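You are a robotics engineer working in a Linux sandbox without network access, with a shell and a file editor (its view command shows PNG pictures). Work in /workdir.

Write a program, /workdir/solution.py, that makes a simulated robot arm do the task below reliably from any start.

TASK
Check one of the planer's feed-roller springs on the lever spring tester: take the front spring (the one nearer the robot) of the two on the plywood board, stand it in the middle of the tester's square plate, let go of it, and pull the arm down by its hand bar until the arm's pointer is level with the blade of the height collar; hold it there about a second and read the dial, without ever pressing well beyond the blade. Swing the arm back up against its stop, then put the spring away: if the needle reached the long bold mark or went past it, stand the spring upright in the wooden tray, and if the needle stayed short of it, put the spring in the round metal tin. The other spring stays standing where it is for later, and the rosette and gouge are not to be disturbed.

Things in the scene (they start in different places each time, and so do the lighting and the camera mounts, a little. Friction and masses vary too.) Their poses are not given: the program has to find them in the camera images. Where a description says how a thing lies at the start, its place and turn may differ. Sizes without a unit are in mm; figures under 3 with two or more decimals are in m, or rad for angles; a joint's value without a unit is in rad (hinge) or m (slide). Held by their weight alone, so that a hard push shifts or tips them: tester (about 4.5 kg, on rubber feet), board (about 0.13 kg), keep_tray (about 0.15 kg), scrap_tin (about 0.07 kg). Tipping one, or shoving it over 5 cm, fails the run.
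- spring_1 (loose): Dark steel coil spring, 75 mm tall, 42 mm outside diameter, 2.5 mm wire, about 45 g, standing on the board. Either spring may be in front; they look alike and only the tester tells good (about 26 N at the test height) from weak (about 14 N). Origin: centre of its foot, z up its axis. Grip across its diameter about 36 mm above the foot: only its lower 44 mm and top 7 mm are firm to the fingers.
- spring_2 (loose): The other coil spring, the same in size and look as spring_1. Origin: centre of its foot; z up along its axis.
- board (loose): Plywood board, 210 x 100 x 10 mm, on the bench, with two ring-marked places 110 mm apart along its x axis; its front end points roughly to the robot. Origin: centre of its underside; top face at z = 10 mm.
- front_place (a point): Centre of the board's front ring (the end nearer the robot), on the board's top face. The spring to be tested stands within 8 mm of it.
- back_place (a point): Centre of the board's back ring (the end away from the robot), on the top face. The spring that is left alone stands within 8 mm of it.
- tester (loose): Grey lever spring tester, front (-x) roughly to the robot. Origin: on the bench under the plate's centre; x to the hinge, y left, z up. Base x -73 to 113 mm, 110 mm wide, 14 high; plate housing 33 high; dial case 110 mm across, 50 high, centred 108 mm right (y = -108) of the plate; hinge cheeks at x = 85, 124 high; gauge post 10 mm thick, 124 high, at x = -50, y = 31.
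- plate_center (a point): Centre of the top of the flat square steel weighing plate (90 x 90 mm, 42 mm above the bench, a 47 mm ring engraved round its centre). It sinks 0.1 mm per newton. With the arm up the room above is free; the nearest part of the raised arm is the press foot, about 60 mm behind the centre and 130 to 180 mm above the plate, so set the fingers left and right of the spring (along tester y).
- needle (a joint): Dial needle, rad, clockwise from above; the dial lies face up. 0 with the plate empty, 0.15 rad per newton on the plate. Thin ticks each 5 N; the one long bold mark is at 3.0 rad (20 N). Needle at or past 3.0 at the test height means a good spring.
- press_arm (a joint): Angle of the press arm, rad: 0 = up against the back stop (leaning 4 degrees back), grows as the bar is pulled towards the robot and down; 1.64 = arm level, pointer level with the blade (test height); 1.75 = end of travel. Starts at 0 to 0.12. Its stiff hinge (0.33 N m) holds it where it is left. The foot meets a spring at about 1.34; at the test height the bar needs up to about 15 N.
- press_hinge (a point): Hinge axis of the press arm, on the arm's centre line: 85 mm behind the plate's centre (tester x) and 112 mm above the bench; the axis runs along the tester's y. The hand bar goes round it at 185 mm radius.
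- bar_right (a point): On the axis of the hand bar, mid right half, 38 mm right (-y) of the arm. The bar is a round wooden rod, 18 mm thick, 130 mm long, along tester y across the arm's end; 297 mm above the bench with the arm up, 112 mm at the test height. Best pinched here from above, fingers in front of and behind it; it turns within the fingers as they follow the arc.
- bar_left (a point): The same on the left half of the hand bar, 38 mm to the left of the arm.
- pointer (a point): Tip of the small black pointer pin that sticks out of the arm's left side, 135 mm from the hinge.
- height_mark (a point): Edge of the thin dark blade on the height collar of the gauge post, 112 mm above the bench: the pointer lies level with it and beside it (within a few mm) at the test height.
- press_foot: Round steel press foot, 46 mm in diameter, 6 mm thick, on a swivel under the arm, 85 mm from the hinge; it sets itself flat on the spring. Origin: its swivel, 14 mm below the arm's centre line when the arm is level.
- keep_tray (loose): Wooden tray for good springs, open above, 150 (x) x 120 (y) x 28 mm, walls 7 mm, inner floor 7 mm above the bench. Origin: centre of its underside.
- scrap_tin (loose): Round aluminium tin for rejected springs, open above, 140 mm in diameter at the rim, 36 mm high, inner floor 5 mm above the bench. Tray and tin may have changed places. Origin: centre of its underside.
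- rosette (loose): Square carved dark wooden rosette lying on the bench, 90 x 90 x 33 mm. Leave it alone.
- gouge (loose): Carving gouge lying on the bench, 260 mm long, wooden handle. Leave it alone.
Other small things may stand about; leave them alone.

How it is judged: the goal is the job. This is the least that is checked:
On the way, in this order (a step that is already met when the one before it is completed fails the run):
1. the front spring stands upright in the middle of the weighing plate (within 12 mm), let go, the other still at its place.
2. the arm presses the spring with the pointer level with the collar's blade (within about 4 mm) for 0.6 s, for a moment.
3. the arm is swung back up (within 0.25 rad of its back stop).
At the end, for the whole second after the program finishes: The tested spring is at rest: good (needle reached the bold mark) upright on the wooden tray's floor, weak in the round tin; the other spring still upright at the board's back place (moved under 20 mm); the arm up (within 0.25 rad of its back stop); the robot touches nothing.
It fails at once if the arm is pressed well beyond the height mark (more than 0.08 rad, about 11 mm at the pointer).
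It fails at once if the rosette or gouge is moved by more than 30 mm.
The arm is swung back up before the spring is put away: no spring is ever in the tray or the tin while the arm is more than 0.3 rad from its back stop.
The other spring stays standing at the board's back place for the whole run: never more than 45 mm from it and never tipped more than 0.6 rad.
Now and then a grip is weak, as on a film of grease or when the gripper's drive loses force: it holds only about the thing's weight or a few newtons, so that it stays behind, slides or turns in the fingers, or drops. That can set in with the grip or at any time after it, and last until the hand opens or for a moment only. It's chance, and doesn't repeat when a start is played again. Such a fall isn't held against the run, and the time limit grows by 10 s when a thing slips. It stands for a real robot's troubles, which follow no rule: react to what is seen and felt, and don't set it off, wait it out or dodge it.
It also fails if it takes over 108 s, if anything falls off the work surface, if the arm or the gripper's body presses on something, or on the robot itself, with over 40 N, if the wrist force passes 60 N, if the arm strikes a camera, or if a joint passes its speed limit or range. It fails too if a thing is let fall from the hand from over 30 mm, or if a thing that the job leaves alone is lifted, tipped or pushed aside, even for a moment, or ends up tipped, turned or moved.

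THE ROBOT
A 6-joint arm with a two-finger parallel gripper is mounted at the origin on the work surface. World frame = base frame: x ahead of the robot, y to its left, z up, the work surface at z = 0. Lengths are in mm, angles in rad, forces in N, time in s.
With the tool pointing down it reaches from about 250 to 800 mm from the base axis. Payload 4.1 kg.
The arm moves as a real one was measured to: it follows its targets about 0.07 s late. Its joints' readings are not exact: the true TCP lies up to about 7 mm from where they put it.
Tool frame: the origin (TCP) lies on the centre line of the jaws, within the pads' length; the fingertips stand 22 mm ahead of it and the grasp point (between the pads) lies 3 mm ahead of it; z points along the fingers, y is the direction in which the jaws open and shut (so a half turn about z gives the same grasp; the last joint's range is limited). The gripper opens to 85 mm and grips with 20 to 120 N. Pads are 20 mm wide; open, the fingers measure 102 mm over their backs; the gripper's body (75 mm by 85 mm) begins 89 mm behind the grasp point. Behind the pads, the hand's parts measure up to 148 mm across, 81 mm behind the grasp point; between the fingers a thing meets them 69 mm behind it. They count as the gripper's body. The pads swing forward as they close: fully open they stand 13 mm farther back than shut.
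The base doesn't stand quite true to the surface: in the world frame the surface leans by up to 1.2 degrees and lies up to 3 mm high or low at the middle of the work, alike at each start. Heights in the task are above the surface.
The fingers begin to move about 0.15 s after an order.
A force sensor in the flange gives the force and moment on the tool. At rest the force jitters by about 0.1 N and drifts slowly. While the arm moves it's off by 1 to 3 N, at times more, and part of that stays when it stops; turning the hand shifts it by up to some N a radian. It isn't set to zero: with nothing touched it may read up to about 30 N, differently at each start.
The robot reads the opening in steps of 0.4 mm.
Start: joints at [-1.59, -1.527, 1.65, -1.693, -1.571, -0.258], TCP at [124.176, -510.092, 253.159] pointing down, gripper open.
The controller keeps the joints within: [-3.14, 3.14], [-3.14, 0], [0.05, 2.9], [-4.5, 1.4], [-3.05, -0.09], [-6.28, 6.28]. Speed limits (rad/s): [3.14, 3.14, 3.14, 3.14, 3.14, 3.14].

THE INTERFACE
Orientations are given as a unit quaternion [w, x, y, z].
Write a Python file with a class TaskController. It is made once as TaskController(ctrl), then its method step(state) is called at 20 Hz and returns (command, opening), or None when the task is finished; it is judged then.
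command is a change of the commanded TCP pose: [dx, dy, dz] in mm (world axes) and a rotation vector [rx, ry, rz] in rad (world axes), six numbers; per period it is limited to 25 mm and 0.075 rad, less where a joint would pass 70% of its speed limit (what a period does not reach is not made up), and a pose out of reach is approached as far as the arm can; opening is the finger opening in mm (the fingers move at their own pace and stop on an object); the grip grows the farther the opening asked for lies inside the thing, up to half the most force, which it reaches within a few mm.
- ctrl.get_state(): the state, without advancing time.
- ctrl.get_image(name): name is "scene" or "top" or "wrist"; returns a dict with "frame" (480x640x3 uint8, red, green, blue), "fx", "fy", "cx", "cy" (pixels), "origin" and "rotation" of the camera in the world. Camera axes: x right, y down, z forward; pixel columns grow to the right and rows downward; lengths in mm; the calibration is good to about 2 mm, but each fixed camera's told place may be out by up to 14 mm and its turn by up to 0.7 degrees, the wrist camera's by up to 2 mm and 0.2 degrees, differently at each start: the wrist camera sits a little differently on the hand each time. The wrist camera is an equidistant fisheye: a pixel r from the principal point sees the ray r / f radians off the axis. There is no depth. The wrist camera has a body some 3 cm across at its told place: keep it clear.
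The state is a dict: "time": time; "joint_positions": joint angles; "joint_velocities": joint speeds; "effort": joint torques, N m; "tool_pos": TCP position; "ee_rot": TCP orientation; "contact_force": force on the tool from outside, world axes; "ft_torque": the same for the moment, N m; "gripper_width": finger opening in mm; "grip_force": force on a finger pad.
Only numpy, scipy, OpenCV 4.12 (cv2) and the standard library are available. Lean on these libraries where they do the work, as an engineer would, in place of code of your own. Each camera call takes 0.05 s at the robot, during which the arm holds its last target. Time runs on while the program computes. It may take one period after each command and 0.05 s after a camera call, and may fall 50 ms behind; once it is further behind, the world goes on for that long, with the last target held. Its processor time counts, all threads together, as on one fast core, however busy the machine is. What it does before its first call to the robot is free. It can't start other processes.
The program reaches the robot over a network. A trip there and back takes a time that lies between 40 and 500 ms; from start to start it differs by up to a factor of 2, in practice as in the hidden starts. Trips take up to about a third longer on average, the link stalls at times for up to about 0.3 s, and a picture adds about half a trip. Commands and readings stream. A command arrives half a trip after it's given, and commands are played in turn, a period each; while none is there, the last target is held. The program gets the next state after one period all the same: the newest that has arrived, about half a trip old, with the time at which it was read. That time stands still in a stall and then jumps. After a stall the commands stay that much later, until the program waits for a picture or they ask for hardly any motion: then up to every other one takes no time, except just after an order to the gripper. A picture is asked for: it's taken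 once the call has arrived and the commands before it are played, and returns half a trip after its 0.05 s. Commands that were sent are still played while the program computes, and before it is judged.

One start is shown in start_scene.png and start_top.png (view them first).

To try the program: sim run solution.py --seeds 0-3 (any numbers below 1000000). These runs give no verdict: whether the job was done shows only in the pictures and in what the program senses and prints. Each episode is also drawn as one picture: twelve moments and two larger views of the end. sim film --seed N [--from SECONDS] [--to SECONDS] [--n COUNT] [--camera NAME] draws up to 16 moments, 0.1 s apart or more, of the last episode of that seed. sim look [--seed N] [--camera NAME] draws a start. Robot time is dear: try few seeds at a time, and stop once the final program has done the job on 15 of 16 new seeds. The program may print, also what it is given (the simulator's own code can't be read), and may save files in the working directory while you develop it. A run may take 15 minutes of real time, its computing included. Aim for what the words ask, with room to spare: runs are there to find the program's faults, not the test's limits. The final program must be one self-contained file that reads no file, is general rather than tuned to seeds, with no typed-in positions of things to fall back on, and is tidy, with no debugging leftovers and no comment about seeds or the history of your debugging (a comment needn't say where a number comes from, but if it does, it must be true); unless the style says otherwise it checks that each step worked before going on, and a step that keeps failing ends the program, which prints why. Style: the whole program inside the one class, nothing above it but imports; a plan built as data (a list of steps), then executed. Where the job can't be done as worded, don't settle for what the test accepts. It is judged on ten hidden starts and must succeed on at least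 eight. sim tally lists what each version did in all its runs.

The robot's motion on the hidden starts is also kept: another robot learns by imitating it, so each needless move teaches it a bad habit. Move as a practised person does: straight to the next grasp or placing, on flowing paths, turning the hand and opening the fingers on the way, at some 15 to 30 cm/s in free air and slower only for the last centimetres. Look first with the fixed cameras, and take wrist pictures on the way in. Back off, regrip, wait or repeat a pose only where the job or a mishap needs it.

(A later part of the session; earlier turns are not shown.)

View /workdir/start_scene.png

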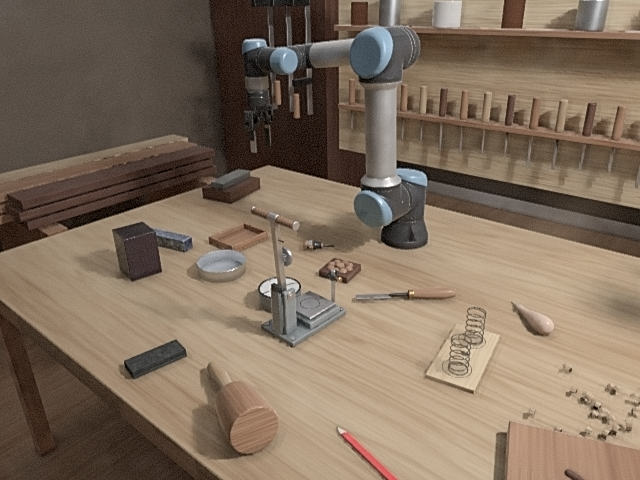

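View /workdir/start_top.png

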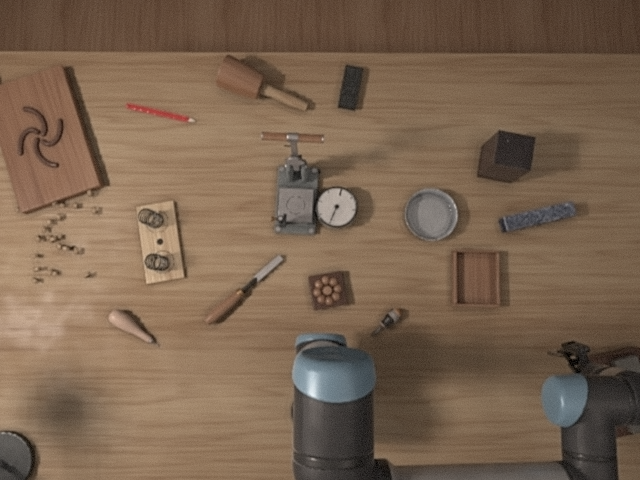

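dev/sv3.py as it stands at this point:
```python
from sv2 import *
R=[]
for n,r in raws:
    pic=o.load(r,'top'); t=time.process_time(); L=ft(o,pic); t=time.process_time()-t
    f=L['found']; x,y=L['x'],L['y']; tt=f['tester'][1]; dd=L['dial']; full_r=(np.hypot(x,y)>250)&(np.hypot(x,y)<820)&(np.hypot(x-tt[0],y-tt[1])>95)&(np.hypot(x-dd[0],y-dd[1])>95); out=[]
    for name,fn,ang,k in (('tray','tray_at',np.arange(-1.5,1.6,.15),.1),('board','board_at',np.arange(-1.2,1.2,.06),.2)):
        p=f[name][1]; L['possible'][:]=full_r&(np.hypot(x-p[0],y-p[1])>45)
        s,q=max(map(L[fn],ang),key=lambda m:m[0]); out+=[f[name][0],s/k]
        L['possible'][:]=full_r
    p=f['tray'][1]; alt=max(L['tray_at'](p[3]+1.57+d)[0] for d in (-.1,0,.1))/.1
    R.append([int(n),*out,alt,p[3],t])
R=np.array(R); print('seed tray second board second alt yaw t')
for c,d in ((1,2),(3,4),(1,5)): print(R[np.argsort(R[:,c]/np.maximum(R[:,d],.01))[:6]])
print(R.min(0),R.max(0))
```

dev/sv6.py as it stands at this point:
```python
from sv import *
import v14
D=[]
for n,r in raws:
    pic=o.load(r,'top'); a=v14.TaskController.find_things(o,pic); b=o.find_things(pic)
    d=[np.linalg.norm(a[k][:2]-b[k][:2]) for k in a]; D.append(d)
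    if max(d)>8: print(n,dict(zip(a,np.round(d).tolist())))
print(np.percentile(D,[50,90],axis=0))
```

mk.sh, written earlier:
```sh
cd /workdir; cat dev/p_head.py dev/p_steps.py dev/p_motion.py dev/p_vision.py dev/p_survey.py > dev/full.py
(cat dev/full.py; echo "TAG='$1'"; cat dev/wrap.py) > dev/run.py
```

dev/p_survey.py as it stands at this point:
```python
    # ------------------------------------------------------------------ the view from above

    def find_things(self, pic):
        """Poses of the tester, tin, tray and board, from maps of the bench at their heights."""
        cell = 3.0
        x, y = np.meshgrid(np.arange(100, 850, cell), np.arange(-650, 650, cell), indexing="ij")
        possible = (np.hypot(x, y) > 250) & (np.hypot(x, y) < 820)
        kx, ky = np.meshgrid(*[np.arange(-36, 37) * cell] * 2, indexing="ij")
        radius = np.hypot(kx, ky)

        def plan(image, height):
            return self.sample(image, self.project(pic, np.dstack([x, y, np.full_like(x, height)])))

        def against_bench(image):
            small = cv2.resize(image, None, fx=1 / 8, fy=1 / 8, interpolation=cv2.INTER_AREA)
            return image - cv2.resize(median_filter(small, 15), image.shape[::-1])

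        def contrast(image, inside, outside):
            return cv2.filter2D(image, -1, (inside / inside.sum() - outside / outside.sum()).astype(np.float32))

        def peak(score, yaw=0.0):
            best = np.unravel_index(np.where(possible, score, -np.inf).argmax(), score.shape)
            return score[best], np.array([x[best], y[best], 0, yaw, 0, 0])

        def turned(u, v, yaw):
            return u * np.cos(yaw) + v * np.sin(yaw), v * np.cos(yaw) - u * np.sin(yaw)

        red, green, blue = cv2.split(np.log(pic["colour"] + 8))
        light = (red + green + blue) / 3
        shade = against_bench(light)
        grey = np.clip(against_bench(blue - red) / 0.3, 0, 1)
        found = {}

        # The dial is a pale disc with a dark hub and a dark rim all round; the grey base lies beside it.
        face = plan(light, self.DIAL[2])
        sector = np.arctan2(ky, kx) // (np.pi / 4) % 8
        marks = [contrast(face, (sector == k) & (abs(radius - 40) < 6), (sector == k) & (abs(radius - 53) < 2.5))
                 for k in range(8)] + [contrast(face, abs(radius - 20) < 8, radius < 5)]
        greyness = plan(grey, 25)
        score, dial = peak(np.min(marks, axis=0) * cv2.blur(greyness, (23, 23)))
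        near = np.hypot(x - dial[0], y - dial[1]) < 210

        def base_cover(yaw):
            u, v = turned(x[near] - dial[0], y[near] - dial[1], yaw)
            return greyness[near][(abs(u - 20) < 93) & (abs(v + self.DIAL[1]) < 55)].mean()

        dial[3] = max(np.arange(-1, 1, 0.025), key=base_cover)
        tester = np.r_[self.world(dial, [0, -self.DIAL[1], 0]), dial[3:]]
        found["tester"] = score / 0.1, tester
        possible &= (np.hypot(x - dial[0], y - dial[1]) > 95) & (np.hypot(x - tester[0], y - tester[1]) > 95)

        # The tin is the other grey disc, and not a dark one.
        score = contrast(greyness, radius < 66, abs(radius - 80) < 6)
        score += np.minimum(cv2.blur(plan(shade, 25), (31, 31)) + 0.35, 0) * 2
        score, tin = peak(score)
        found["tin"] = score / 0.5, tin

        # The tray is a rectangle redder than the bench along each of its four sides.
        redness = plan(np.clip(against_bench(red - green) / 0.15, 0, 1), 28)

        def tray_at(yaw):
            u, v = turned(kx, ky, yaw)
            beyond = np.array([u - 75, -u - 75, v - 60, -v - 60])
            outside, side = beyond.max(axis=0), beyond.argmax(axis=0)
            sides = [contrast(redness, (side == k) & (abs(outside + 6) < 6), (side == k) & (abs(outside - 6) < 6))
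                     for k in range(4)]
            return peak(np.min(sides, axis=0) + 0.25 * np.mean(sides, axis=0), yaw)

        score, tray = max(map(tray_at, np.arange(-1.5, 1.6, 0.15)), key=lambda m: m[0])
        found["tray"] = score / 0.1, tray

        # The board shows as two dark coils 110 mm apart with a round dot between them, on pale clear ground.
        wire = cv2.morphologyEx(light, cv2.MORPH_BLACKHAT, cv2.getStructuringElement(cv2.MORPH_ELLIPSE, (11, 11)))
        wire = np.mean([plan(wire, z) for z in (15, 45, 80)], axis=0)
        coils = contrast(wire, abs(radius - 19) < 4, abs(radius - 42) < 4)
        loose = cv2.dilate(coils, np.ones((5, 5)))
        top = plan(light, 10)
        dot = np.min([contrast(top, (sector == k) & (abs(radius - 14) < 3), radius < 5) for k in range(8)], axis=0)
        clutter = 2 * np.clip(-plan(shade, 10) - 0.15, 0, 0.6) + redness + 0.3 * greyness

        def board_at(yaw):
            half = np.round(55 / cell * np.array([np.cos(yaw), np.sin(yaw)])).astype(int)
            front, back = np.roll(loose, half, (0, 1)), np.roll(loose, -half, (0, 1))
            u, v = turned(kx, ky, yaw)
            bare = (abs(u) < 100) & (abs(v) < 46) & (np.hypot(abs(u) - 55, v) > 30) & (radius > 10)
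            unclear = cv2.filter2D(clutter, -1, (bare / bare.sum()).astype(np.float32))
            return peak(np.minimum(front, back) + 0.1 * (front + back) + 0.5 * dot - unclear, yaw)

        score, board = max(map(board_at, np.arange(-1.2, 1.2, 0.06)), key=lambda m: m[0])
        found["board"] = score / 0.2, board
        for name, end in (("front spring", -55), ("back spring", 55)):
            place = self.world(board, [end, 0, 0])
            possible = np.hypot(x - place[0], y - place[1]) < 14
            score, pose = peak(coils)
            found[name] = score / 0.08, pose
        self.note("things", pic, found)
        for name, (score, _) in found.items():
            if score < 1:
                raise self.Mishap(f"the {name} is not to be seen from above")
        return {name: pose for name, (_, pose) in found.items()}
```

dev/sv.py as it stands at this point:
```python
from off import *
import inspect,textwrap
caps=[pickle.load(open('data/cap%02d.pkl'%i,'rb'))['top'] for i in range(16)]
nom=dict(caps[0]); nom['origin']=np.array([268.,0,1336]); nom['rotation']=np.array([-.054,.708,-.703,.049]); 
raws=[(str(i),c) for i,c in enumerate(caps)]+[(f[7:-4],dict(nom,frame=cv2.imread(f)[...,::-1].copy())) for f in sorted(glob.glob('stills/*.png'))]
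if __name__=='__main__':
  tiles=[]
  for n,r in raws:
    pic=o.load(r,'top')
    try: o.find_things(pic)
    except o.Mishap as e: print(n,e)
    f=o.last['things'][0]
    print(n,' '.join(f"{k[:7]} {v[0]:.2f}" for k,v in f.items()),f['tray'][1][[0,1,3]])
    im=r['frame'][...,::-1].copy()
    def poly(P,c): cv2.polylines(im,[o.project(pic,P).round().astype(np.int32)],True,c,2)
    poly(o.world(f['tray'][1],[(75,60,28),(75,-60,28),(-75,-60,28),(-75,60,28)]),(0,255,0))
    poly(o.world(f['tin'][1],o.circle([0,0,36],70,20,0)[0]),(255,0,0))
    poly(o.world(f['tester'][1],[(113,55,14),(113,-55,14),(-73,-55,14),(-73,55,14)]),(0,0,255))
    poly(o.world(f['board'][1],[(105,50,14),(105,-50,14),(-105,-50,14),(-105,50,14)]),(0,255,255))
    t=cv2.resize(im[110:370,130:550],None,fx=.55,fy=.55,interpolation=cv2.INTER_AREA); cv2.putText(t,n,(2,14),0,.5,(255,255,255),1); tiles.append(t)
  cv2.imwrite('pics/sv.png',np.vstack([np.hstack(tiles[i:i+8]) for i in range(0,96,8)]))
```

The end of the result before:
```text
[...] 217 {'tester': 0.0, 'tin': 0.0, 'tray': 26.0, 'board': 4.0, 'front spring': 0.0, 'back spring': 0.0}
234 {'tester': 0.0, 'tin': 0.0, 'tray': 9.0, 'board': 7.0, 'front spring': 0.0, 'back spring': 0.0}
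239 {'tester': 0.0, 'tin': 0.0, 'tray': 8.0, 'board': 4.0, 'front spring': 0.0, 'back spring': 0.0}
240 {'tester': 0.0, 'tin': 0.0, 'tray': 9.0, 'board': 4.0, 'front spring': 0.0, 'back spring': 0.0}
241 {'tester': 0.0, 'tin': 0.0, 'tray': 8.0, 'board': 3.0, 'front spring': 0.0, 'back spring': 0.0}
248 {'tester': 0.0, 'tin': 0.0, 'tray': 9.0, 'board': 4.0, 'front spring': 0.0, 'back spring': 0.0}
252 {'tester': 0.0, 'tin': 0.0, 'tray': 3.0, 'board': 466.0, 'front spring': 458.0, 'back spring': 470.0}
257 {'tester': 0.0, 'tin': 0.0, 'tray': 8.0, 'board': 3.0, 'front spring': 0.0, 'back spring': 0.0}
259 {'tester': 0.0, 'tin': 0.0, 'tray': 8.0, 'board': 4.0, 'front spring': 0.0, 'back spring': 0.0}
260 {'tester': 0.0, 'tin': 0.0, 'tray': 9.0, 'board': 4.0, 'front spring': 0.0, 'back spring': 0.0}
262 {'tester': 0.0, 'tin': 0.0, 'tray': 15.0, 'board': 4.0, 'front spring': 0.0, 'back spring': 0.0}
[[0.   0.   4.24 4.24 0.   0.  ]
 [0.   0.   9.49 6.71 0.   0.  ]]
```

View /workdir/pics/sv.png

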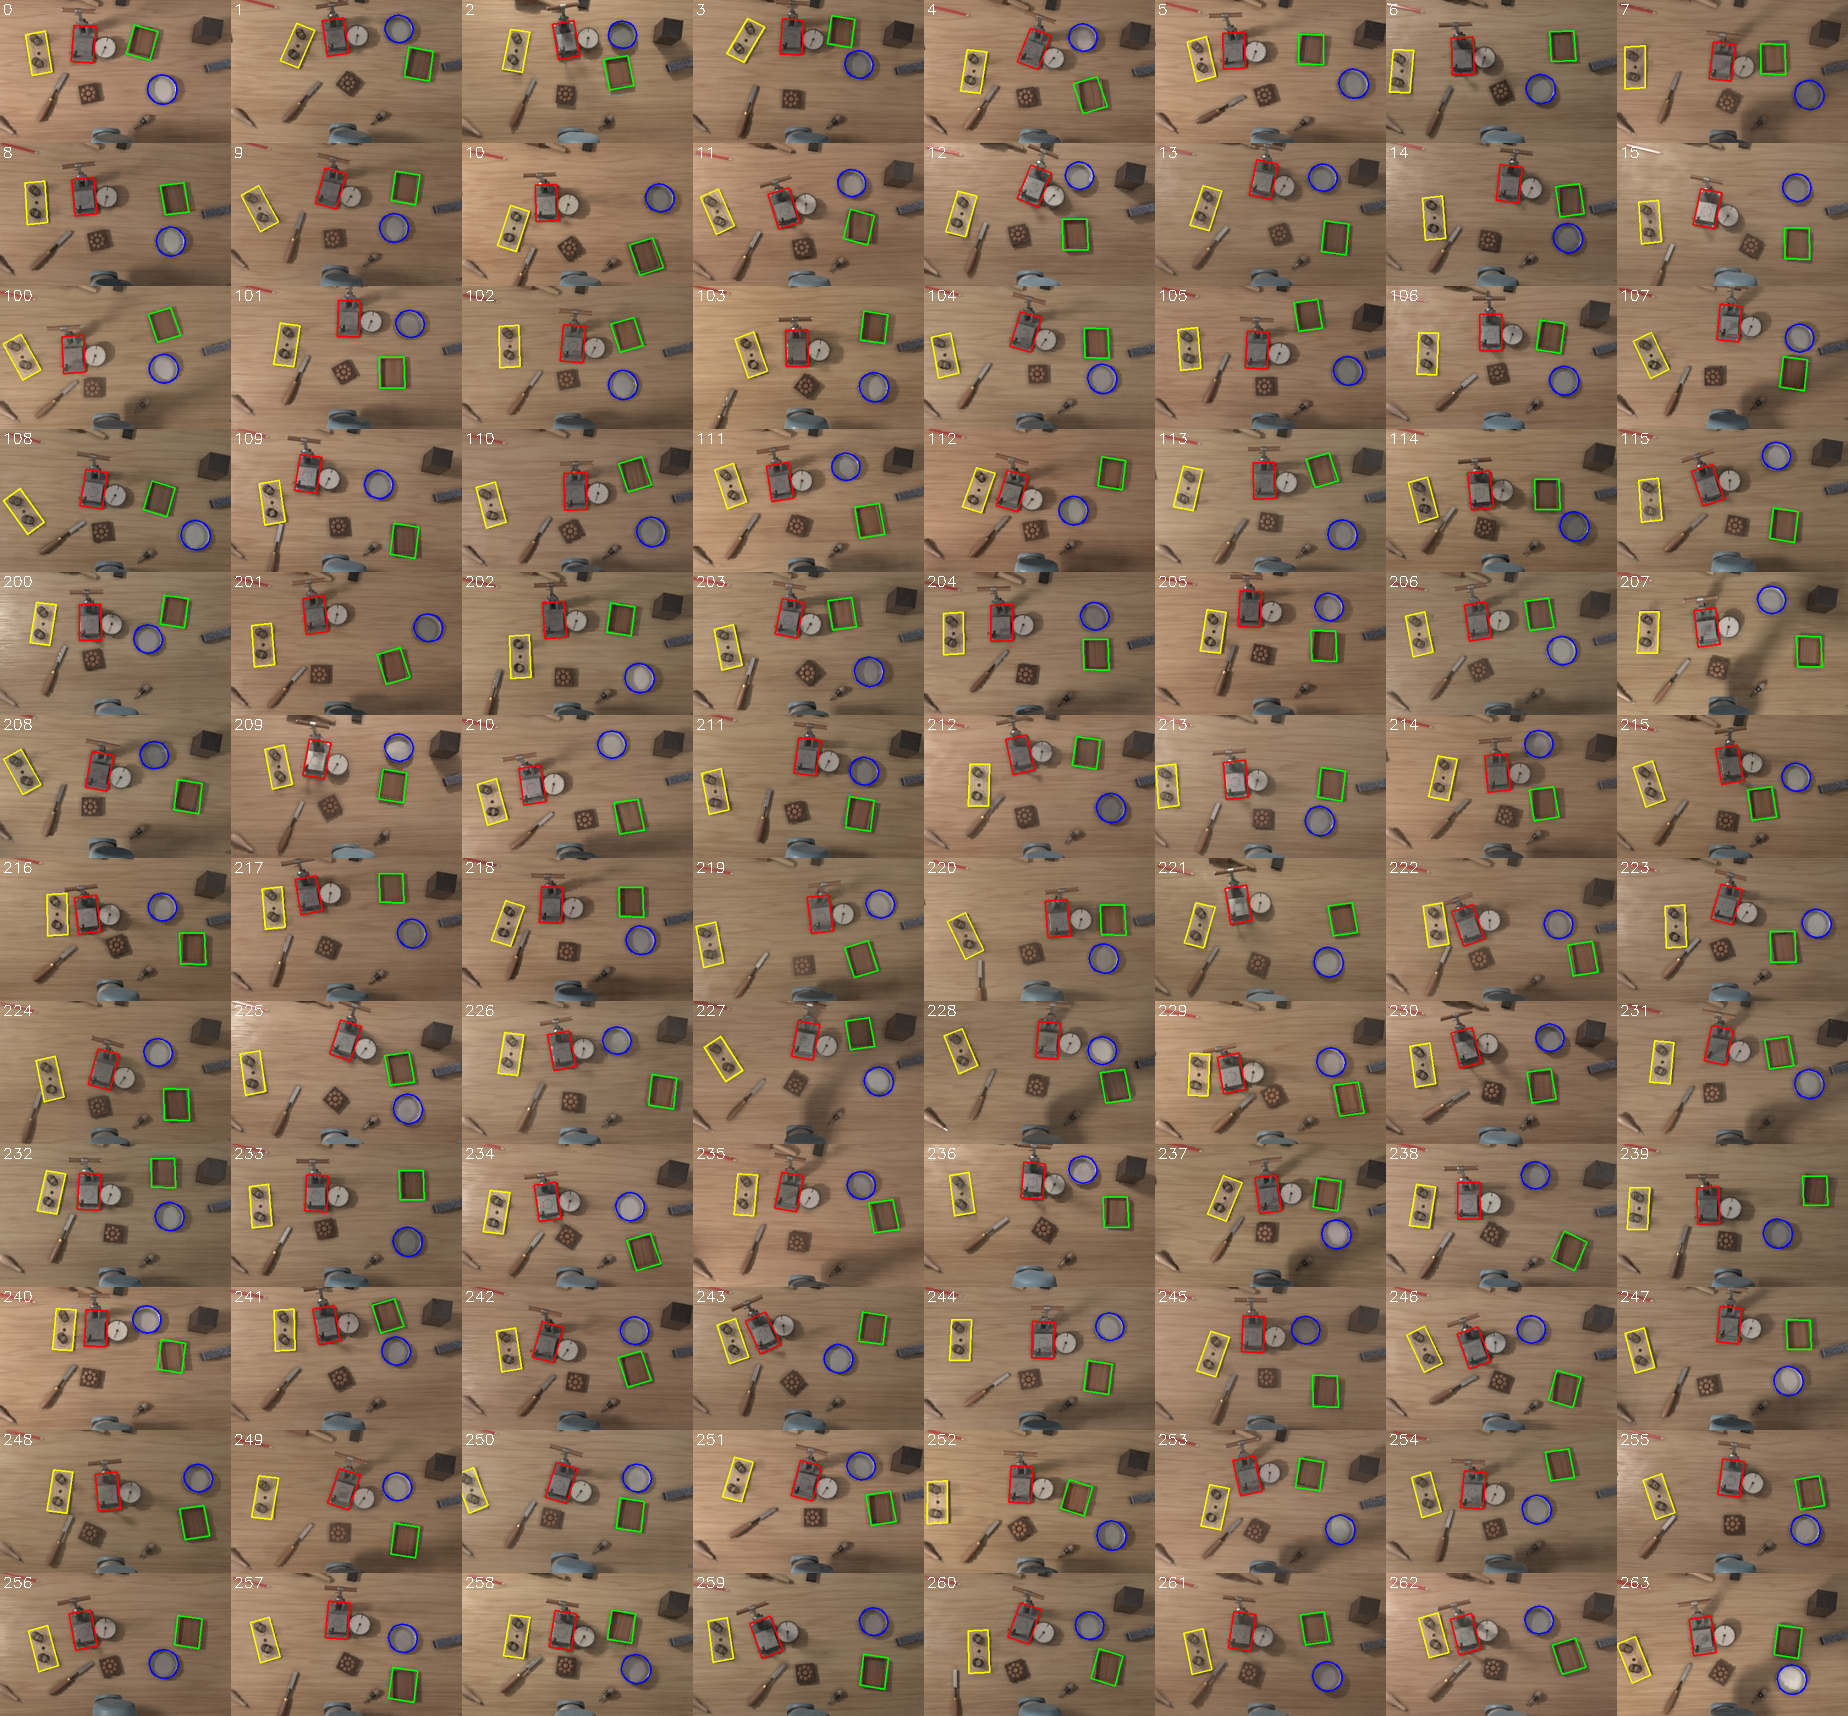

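```bash
cd /workdir; cat > dev/sv7.py <<'E'
from sv import *
import v14
T=[]
for n,r in raws:
    if n not in '4 10 11 100 110 212 217 234 239 240 248 257 259 260 262 241 7 228'.split(): continue
    pic=o.load(r,'top'); a=v14.TaskController.find_things(o,pic)['tray']; b=o.find_things(pic)['tray']
    c=o.project(pic,b[:3]+[0,0,28]).astype(int)-45
    im=cv2.resize(r['frame'][c[1]:c[1]+90,c[0]:c[0]+90,::-1],None,fx=3,fy=3,interpolation=cv2.INTER_CUBIC); im=cv2.convertScaleAbs(im,alpha=1.6)
    for p,col in ((a,(255,0,0)),(b,(0,255,0))):
        cv2.polylines(im,[((o.project(pic,o.world(p,[(75,60,28),(75,-60,28),(-75,-60,28),(-75,60,28)]))-c+.5)*3).astype(np.int32)],True,col,1)
    cv2.putText(im,n,(2,14),0,.5,(255,255,255),1); T.append(im)
cv2.imwrite('pics/sv7.png',np.vstack([np.hstack(T[i:i+6]) for i in range(0,18,6)]))
E
python dev/sv7.py
```

View /workdir/pics/sv7.png

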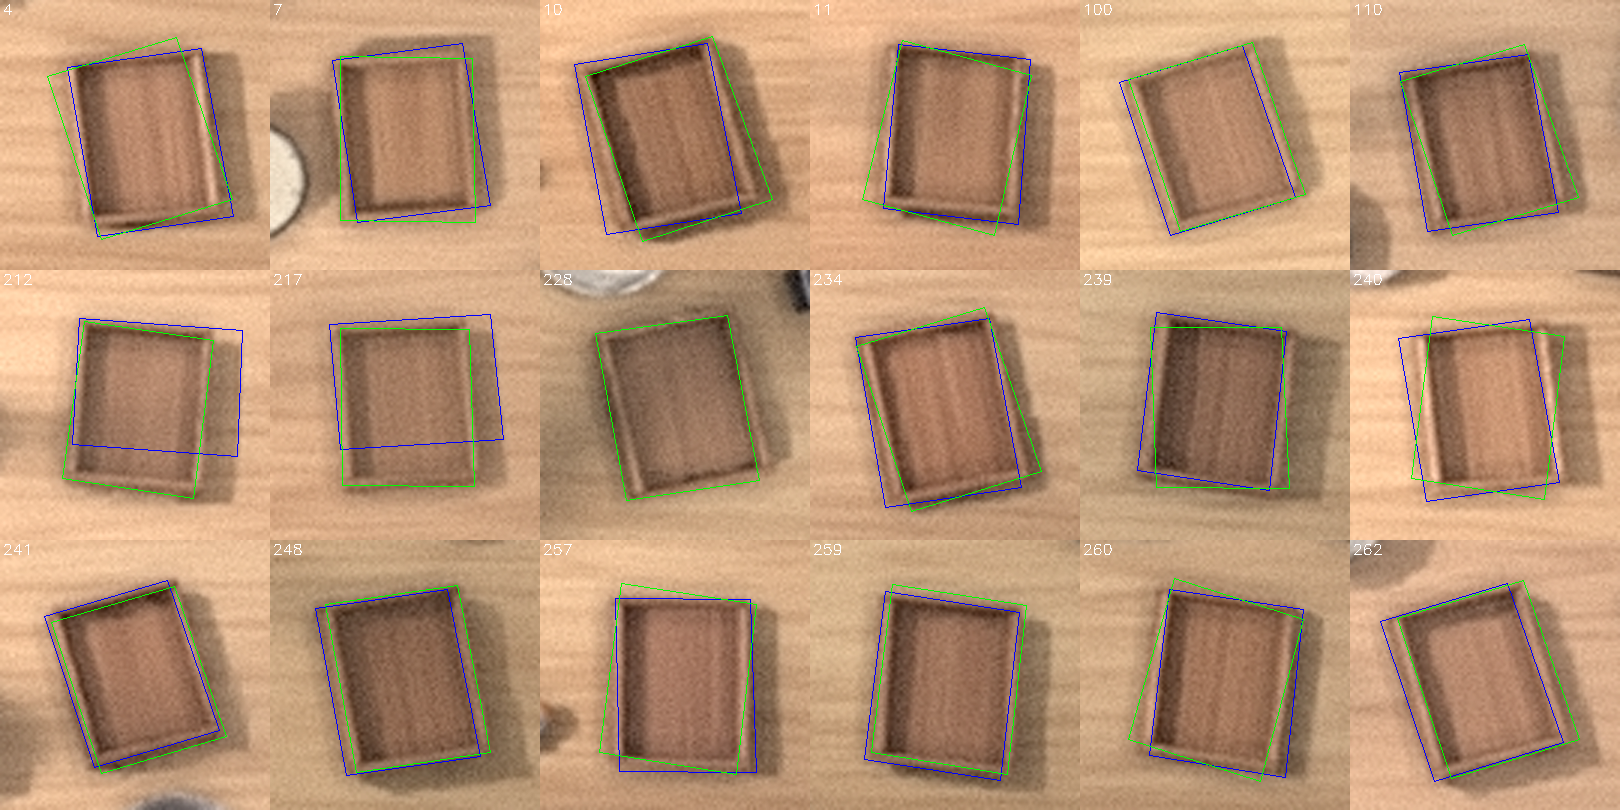

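```bash
cd /workdir; sed -i 's/peak(np.min(sides, axis=0) + 0.25 \* np.mean(sides, axis=0), yaw)/peak(np.minimum(np.mean(sides, axis=0), 4 * np.min(sides, axis=0)), yaw)/; s#score / 0.1, tray#score / 0.15, tray#' dev/p_survey.py; sh dev/mk.sh g; sed -i 's/,.15),.1)/,.15),.15)/; s#))/.1$#))/.15#' dev/sv3.py; python dev/sv3.py; python dev/sv7.py; python dev/sv6.py
```

View /workdir/pics/sv7.png

```text
seed tray second board second alt yaw t
[[109.     1.86   0.89   3.54   0.73   0.95  -0.     0.82]
 [227.     1.97   0.88   2.75   0.47   0.75  -0.     0.91]
 [112.     2.23   0.96   4.15   0.79   1.29  -0.15   0.89]
 [234.     2.82   1.18   3.27   1.37   1.6    0.15   0.92]
 [102.     2.74   1.14   2.59   0.69   1.48   0.3    0.88]
 [221.     3.09   1.26   3.01   0.39   1.44   0.15   0.92]]
[[226.     3.12   0.91   3.1    1.81   1.91  -0.15   0.92]
 [ 11.     1.7    0.68   2.1    1.18   0.64  -0.15   0.89]
 [212.     1.64   0.51   3.21   1.8    0.85  -0.     0.91]
 [242.     2.63   0.72   2.6    1.32   1.46   0.3    0.94]
 [236.     2.69   0.73   1.91   0.95   1.61  -0.     0.92]
 [113.     2.69   0.94   2.42   1.13   1.34   0.15   0.86]]
[[222.     2.11   0.68   3.01   0.58   1.33   0.15   0.93]
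 [262.     1.76   0.53   2.57   0.47   1.1    0.3    0.93]
 [248.     2.37   0.62   3.76   0.87   1.48   0.15   0.89]
 [226.     3.12   0.91   3.1    1.81   1.91  -0.15   0.92]
 [239.     2.6    0.91   2.89   0.72   1.58  -0.15   0.93]
 [236.     2.69   0.73   1.91   0.95   1.61  -0.     0.92]]
[ 0.    1.19  0.36  1.81  0.25  0.58 -0.3   0.82] [263.     3.67   1.26   4.24   1.81   1.91   0.3    0.99]
3 {'tester': 0.0, 'tin': 0.0, 'tray': 9.0, 'board': 3.0, 'front spring': 0.0, 'back spring': 0.0}
8 {'tester': 0.0, 'tin': 0.0, 'tray': 12.0, 'board': 7.0, 'front spring': 0.0, 'back spring': 0.0}
10 {'tester': 0.0, 'tin': 0.0, 'tray': 18.0, 'board': 4.0, 'front spring': 0.0, 'back spring': 0.0}
14 {'tester': 0.0, 'tin': 0.0, 'tray': 12.0, 'board': 4.0, 'front spring': 0.0, 'back spring': 0.0}
100 {'tester': 0.0, 'tin': 0.0, 'tray': 9.0, 'board': 4.0, 'front spring': 0.0, 'back spring': 0.0}
112 {'tester': 0.0, 'tin': 0.0, 'tray': 486.0, 'board': 0.0, 'front spring': 0.0, 'back spring': 0.0}
212 {'tester': 0.0, 'tin': 0.0, 'tray': 22.0, 'board': 3.0, 'front spring': 0.0, 'back spring': 0.0}
217 {'tester': 0.0, 'tin': 0.0, 'tray': 25.0, 'board': 4.0, 'front spring': 0.0, 'back spring': 0.0}
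239 {'tester': 0.0, 'tin': 0.0, 'tray': 12.0, 'board': 4.0, 'front spring': 0.0, 'back spring': 0.0}
240 {'tester': 0.0, 'tin': 0.0, 'tray': 18.0, 'board': 4.0, 'front spring': 0.0, 'back spring': 0.0}
242 {'tester': 0.0, 'tin': 0.0, 'tray': 9.0, 'board': 3.0, 'front spring': 0.0, 'back spring': 0.0}
245 {'tester': 0.0, 'tin': 0.0, 'tray': 9.0, 'board': 4.0, 'front spring': 0.0, 'back spring': 0.0}
248 {'tester': 0.0, 'tin': 0.0, 'tray': 12.0, 'board': 4.0, 'front spring': 0.0, 'back spring': 0.0}
249 {'tester': 0.0, 'tin': 0.0, 'tray': 9.0, 'board': 6.0, 'front spring': 0.0, 'back spring': 0.0}
252 {'tester': 0.0, 'tin': 0.0, 'tray': 3.0, 'board': 466.0, 'front spring': 458.0, 'back spring': 470.0}
259 {'tester': 0.0, 'tin': 0.0, 'tray': 9.0, 'board': 4.0, 'front spring': 0.0, 'back spring': 0.0}
262 {'tester': 0.0, 'tin': 0.0, 'tray': 15.0, 'board': 4.0, 'front spring': 0.0, 'back spring': 0.0}
[[ 0.    0.    3.    4.24  0.    0.  ]
 [ 0.    0.   10.74  6.71  0.    0.  ]]
```

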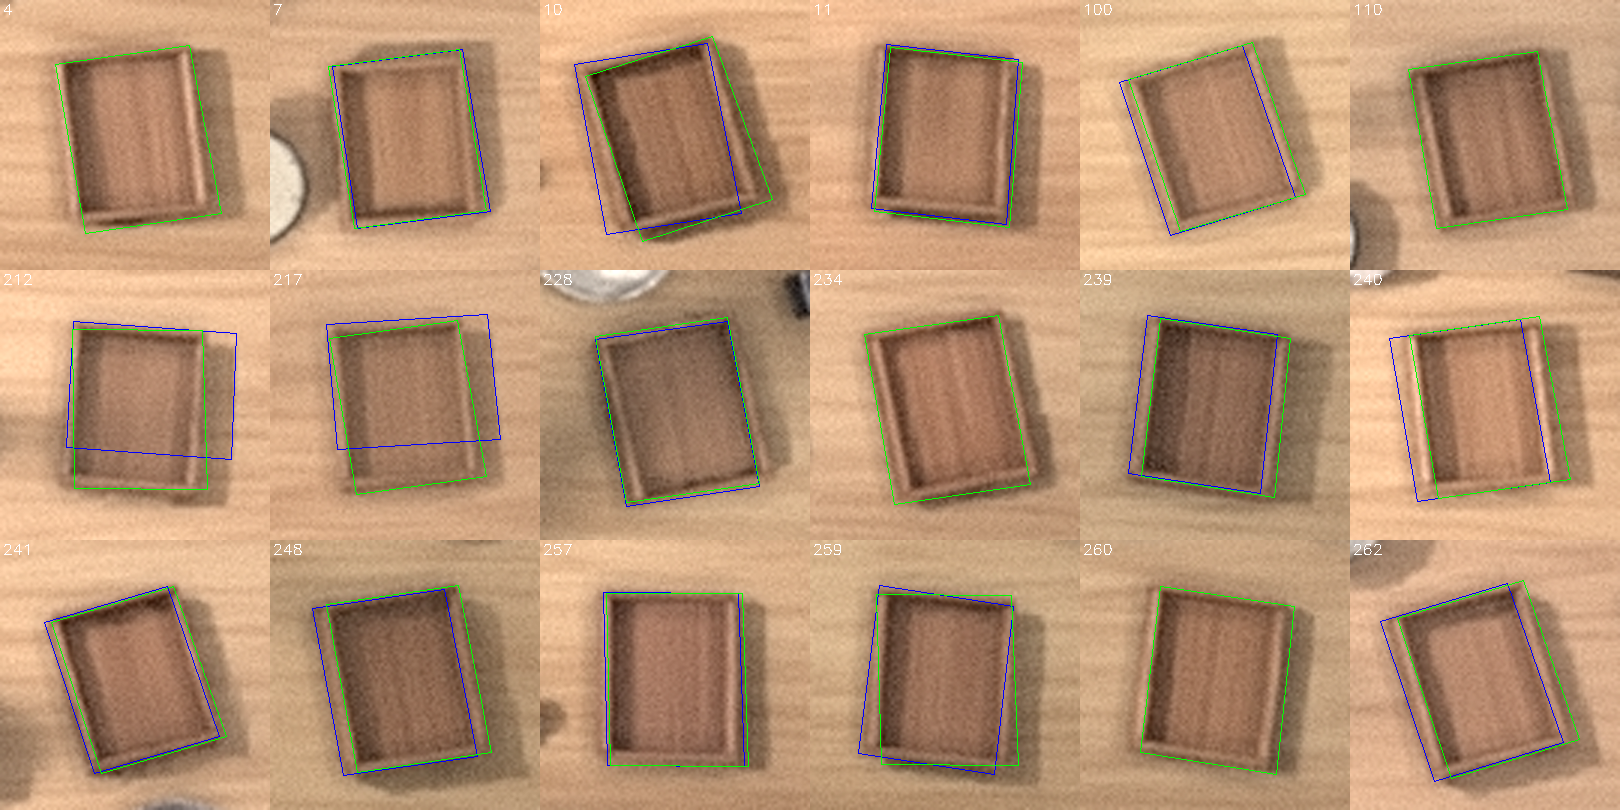

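```bash
cd /workdir; sed -i 's/\[u - 75, -u - 75, v - 60, -v - 60\]/[u - 70, -u - 70, v - 55, -v - 55]/; s/# The tray is a rectangle redder/# The tray'"'"'s inside is a rectangle redder/' dev/p_survey.py; sed -i 's/(abs(outside - 6) < 6))/(abs(outside - 8) < 8))/' dev/p_survey.py; sh dev/mk.sh g; python dev/sv3.py; python dev/sv7.py; python dev/sv6.py
```

View /workdir/pics/sv7.png

```text
seed tray second board second alt yaw t
[[ 11.     1.93   1.04   2.1    1.18   0.97  -0.15   0.81]
 [228.     1.75   0.85   2.92   0.59   1.4    0.15   0.81]
 [ 10.     2.43   1.13   4.13   0.56   1.59   0.3    0.84]
 [109.     2.36   1.06   3.54   0.73   1.22  -0.     0.87]
 [217.     1.16   0.51   2.83   0.86   0.87  -0.     0.89]
 [227.     1.97   0.8    2.75   0.47   1.33  -0.     0.86]]
[[226.     3.36   0.96   3.1    1.81   2.49  -0.15   0.78]
 [ 11.     1.93   1.04   2.1    1.18   0.97  -0.15   0.81]
 [212.     1.73   0.56   3.21   1.8    1.07  -0.     0.91]
 [242.     3.08   0.75   2.6    1.32   1.95   0.15   0.83]
 [236.     2.78   0.8    1.91   0.95   2.06  -0.     0.85]
 [113.     2.87   1.11   2.42   1.13   1.84   0.15   0.81]]
[[228.     1.75   0.85   2.92   0.59   1.4    0.15   0.81]
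 [254.     3.06   1.08   2.36   1.     2.4    0.3    0.83]
 [217.     1.16   0.51   2.83   0.86   0.87  -0.     0.89]
 [236.     2.78   0.8    1.91   0.95   2.06  -0.     0.85]
 [226.     3.36   0.96   3.1    1.81   2.49  -0.15   0.78]
 [239.     2.86   0.95   2.89   0.72   2.09  -0.15   0.89]]
[ 0.    1.16  0.51  1.81  0.25  0.87 -0.3   0.72] [263.     4.13   1.37   4.24   1.81   2.49   0.3    0.92]
4 {'tester': 0.0, 'tin': 0.0, 'tray': 8.0, 'board': 3.0, 'front spring': 0.0, 'back spring': 0.0}
10 {'tester': 0.0, 'tin': 0.0, 'tray': 11.0, 'board': 4.0, 'front spring': 0.0, 'back spring': 0.0}
106 {'tester': 0.0, 'tin': 0.0, 'tray': 9.0, 'board': 3.0, 'front spring': 0.0, 'back spring': 0.0}
112 {'tester': 0.0, 'tin': 0.0, 'tray': 483.0, 'board': 0.0, 'front spring': 0.0, 'back spring': 0.0}
203 {'tester': 0.0, 'tin': 0.0, 'tray': 8.0, 'board': 4.0, 'front spring': 0.0, 'back spring': 0.0}
207 {'tester': 0.0, 'tin': 0.0, 'tray': 8.0, 'board': 3.0, 'front spring': 0.0, 'back spring': 0.0}
212 {'tester': 0.0, 'tin': 0.0, 'tray': 19.0, 'board': 3.0, 'front spring': 0.0, 'back spring': 0.0}
213 {'tester': 0.0, 'tin': 0.0, 'tray': 8.0, 'board': 0.0, 'front spring': 0.0, 'back spring': 0.0}
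217 {'tester': 0.0, 'tin': 0.0, 'tray': 24.0, 'board': 4.0, 'front spring': 0.0, 'back spring': 0.0}
222 {'tester': 0.0, 'tin': 0.0, 'tray': 9.0, 'board': 7.0, 'front spring': 0.0, 'back spring': 0.0}
225 {'tester': 0.0, 'tin': 0.0, 'tray': 8.0, 'board': 6.0, 'front spring': 0.0, 'back spring': 0.0}
228 {'tester': 0.0, 'tin': 0.0, 'tray': 9.0, 'board': 4.0, 'front spring': 0.0, 'back spring': 0.0}
231 {'tester': 0.0, 'tin': 0.0, 'tray': 8.0, 'board': 4.0, 'front spring': 0.0, 'back spring': 0.0}
234 {'tester': 0.0, 'tin': 0.0, 'tray': 8.0, 'board': 7.0, 'front spring': 0.0, 'back spring': 0.0}
236 {'tester': 0.0, 'tin': 0.0, 'tray': 11.0, 'board': 3.0, 'front spring': 0.0, 'back spring': 0.0}
240 {'tester': 0.0, 'tin': 0.0, 'tray': 11.0, 'board': 4.0, 'front spring': 0.0, 'back spring': 0.0}
242 {'tester': 0.0, 'tin': 0.0, 'tray': 8.0, 'board': 3.0, 'front spring': 0.0, 'back spring': 0.0}
247 {'tester': 0.0, 'tin': 0.0, 'tray': 8.0, 'board': 3.0, 'front spring': 0.0, 'back spring': 0.0}
248 {'tester': 0.0, 'tin': 0.0, 'tray': 8.0, 'board': 4.0, 'front spring': 0.0, 'back spring': 0.0}
252 {'tester': 0.0, 'tin': 0.0, 'tray': 9.0, 'board': 466.0, 'front spring': 458.0, 'back spring': 470.0}
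255 {'tester': 0.0, 'tin': 0.0, 'tray': 8.0, 'board': 4.0, 'front spring': 0.0, 'back spring': 0.0}
260 {'tester': 0.0, 'tin': 0.0, 'tray': 8.0, 'board': 4.0, 'front spring': 0.0, 'back spring': 0.0}
261 {'tester': 0.0, 'tin': 0.0, 'tray': 8.0, 'board': 4.0, 'front spring': 0.0, 'back spring': 0.0}
262 {'tester': 0.0, 'tin': 0.0, 'tray': 8.0, 'board': 4.0, 'front spring': 0.0, 'back spring': 0.0}
[[0.   0.   6.   4.24 0.   0.  ]
 [0.   0.   8.99 6.71 0.   0.  ]]
```

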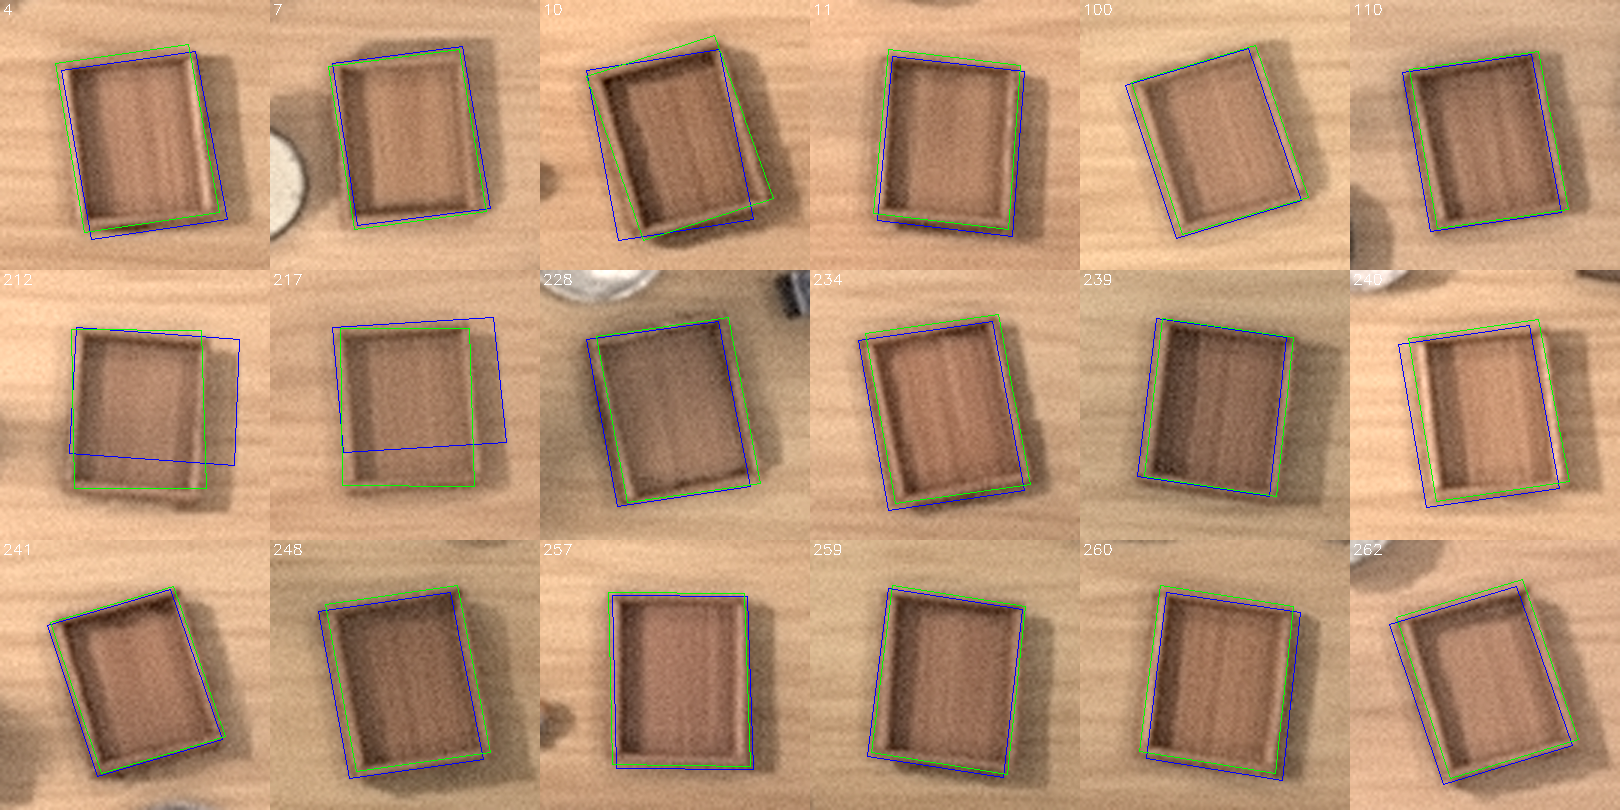

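```bash
cd /workdir; sed -i 's#score / 0.15, tray#score / 0.11, tray#' dev/p_survey.py; sh dev/mk.sh g; grep -v "self.note(" dev/full.py > solution.py; awk 'length>120' solution.py; mv stills stills1; mkdir stills; for s in $(seq 300 347); do f=$(sim look --seed $s --camera top | sed 's/picture: //'); mv $f stills/$s.png; done
sed -i 's/range(0,96,8)/range(16,len(tiles),8)/' dev/sv.py; sed -i 's/,.15),.15)/,.15),.11)/; s#))/.15$#))/.11#' dev/sv3.py; python dev/sv3.py; python dev/sv.py > /tmp/sv.txt; grep -i not /tmp/sv.txt; awk '{print $3,$5,$7,$9,$12,$15}' /tmp/sv.txt | python -c "
import sys,numpy as np; a=np.loadtxt(sys.stdin); print(a.min(0),a.max(0))"; tail -52 solution.py
```

View /workdir/pics/sv.png

```text
seed tray second board second alt yaw t
[[ 11.     2.64   1.42   2.1    1.18   1.32  -0.15   0.79]
 [333.     2.35   1.16   3.27   0.92   1.48  -0.     0.76]
 [ 10.     3.31   1.54   4.13   0.56   2.17   0.3    0.78]
 [345.     2.97   1.36   2.73   0.72   1.91   0.3    0.8 ]
 [311.     4.1    1.84   2.84   1.48   2.59  -0.     0.76]
 [341.     2.7    1.21   1.64   0.78   2.22   0.15   0.8 ]]
[[ 11.     2.64   1.42   2.1    1.18   1.32  -0.15   0.79]
 [311.     4.1    1.84   2.84   1.48   2.59  -0.     0.76]
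 [334.     3.07   1.34   2.41   1.17   1.94   0.15   0.81]
 [341.     2.7    1.21   1.64   0.78   2.22   0.15   0.8 ]
 [339.     4.18   1.39   2.28   0.9    2.33   0.15   0.78]
 [324.     4.18   1.42   2.62   1.02   2.77  -0.     0.76]]
[[341.     2.7    1.21   1.64   0.78   2.22   0.15   0.8 ]
 [340.     1.93   0.66   1.91   0.38   1.54  -0.     0.81]
 [336.     4.6    1.82   3.46   0.84   3.6    0.15   0.79]
 [330.     4.66   1.95   4.52   0.77   3.62   0.15   0.8 ]
 [315.     2.45   0.74   3.79   0.78   1.75   0.3    0.75]
 [312.     4.24   1.35   2.49   0.67   2.93  -0.     0.78]]
[ 0.    1.93  0.66  1.64  0.3   1.32 -0.3   0.71] [347.     5.26   2.03   4.8    1.48   3.62   0.3    0.87]
[2.79 1.61 1.93 1.64 2.14 1.46] [5.88 1.88 5.26 4.8  6.22 5.27]
        found["tester"] = score / 0.1, tester
        possible &= (np.hypot(x - dial[0], y - dial[1]) > 95) & (np.hypot(x - tester[0], y - tester[1]) > 95)

        # The tin is the other grey disc, and not a dark one.
        score = contrast(greyness, radius < 66, abs(radius - 80) < 6)
        score += np.minimum(cv2.blur(plan(shade, 25), (31, 31)) + 0.35, 0) * 2
        score, tin = peak(score)
        found["tin"] = score / 0.5, tin

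        # The tray's inside is a rectangle redder than the bench along each of its four sides.
        redness = plan(np.clip(against_bench(red - green) / 0.15, 0, 1), 28)

        def tray_at(yaw):
            u, v = turned(kx, ky, yaw)
            beyond = np.array([u - 70, -u - 70, v - 55, -v - 55])
            outside, side = beyond.max(axis=0), beyond.argmax(axis=0)
            sides = [contrast(redness, (side == k) & (abs(outside + 6) < 6), (side == k) & (abs(outside - 8) < 8))
                     for k in range(4)]
            return peak(np.minimum(np.mean(sides, axis=0), 4 * np.min(sides, axis=0)), yaw)

        score, tray = max(map(tray_at, np.arange(-1.5, 1.6, 0.15)), key=lambda m: m[0])
        found["tray"] = score / 0.11, tray

        # The board shows as two dark coils 110 mm apart with a round dot between them, on pale clear ground.
        wire = cv2.morphologyEx(light, cv2.MORPH_BLACKHAT, cv2.getStructuringElement(cv2.MORPH_ELLIPSE, (11, 11)))
        wire = np.mean([plan(wire, z) for z in (15, 45, 80)], axis=0)
        coils = contrast(wire, abs(radius - 19) < 4, abs(radius - 42) < 4)
        loose = cv2.dilate(coils, np.ones((5, 5)))
        top = plan(light, 10)
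        dot = np.min([contrast(top, (sector == k) & (abs(radius - 14) < 3), radius < 5) for k in range(8)], axis=0)
        clutter = 2 * np.clip(-plan(shade, 10) - 0.15, 0, 0.6) + redness + 0.3 * greyness

        def board_at(yaw):
            half = np.round(55 / cell * np.array([np.cos(yaw), np.sin(yaw)])).astype(int)
            front, back = np.roll(loose, half, (0, 1)), np.roll(loose, -half, (0, 1))
            u, v = turned(kx, ky, yaw)
            bare = (abs(u) < 100) & (abs(v) < 46) & (np.hypot(abs(u) - 55, v) > 30) & (radius > 10)
            unclear = cv2.filter2D(clutter, -1, (bare / bare.sum()).astype(np.float32))
            return peak(np.minimum(front, back) + 0.1 * (front + back) + 0.5 * dot - unclear, yaw)

        score, board = max(map(board_at, np.arange(-1.2, 1.2, 0.06)), key=lambda m: m[0])
        found["board"] = score / 0.2, board
        for name, end in (("front spring", -55), ("back spring", 55)):
            place = self.world(board, [end, 0, 0])
            possible = np.hypot(x - place[0], y - place[1]) < 14
            score, pose = peak(coils)
            found[name] = score / 0.08, pose
        for name, (score, _) in found.items():
            if score < 1:
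                raise self.Mishap(f"the {name} is not to be seen from above")
        return {name: pose for name, (_, pose) in found.items()}
```

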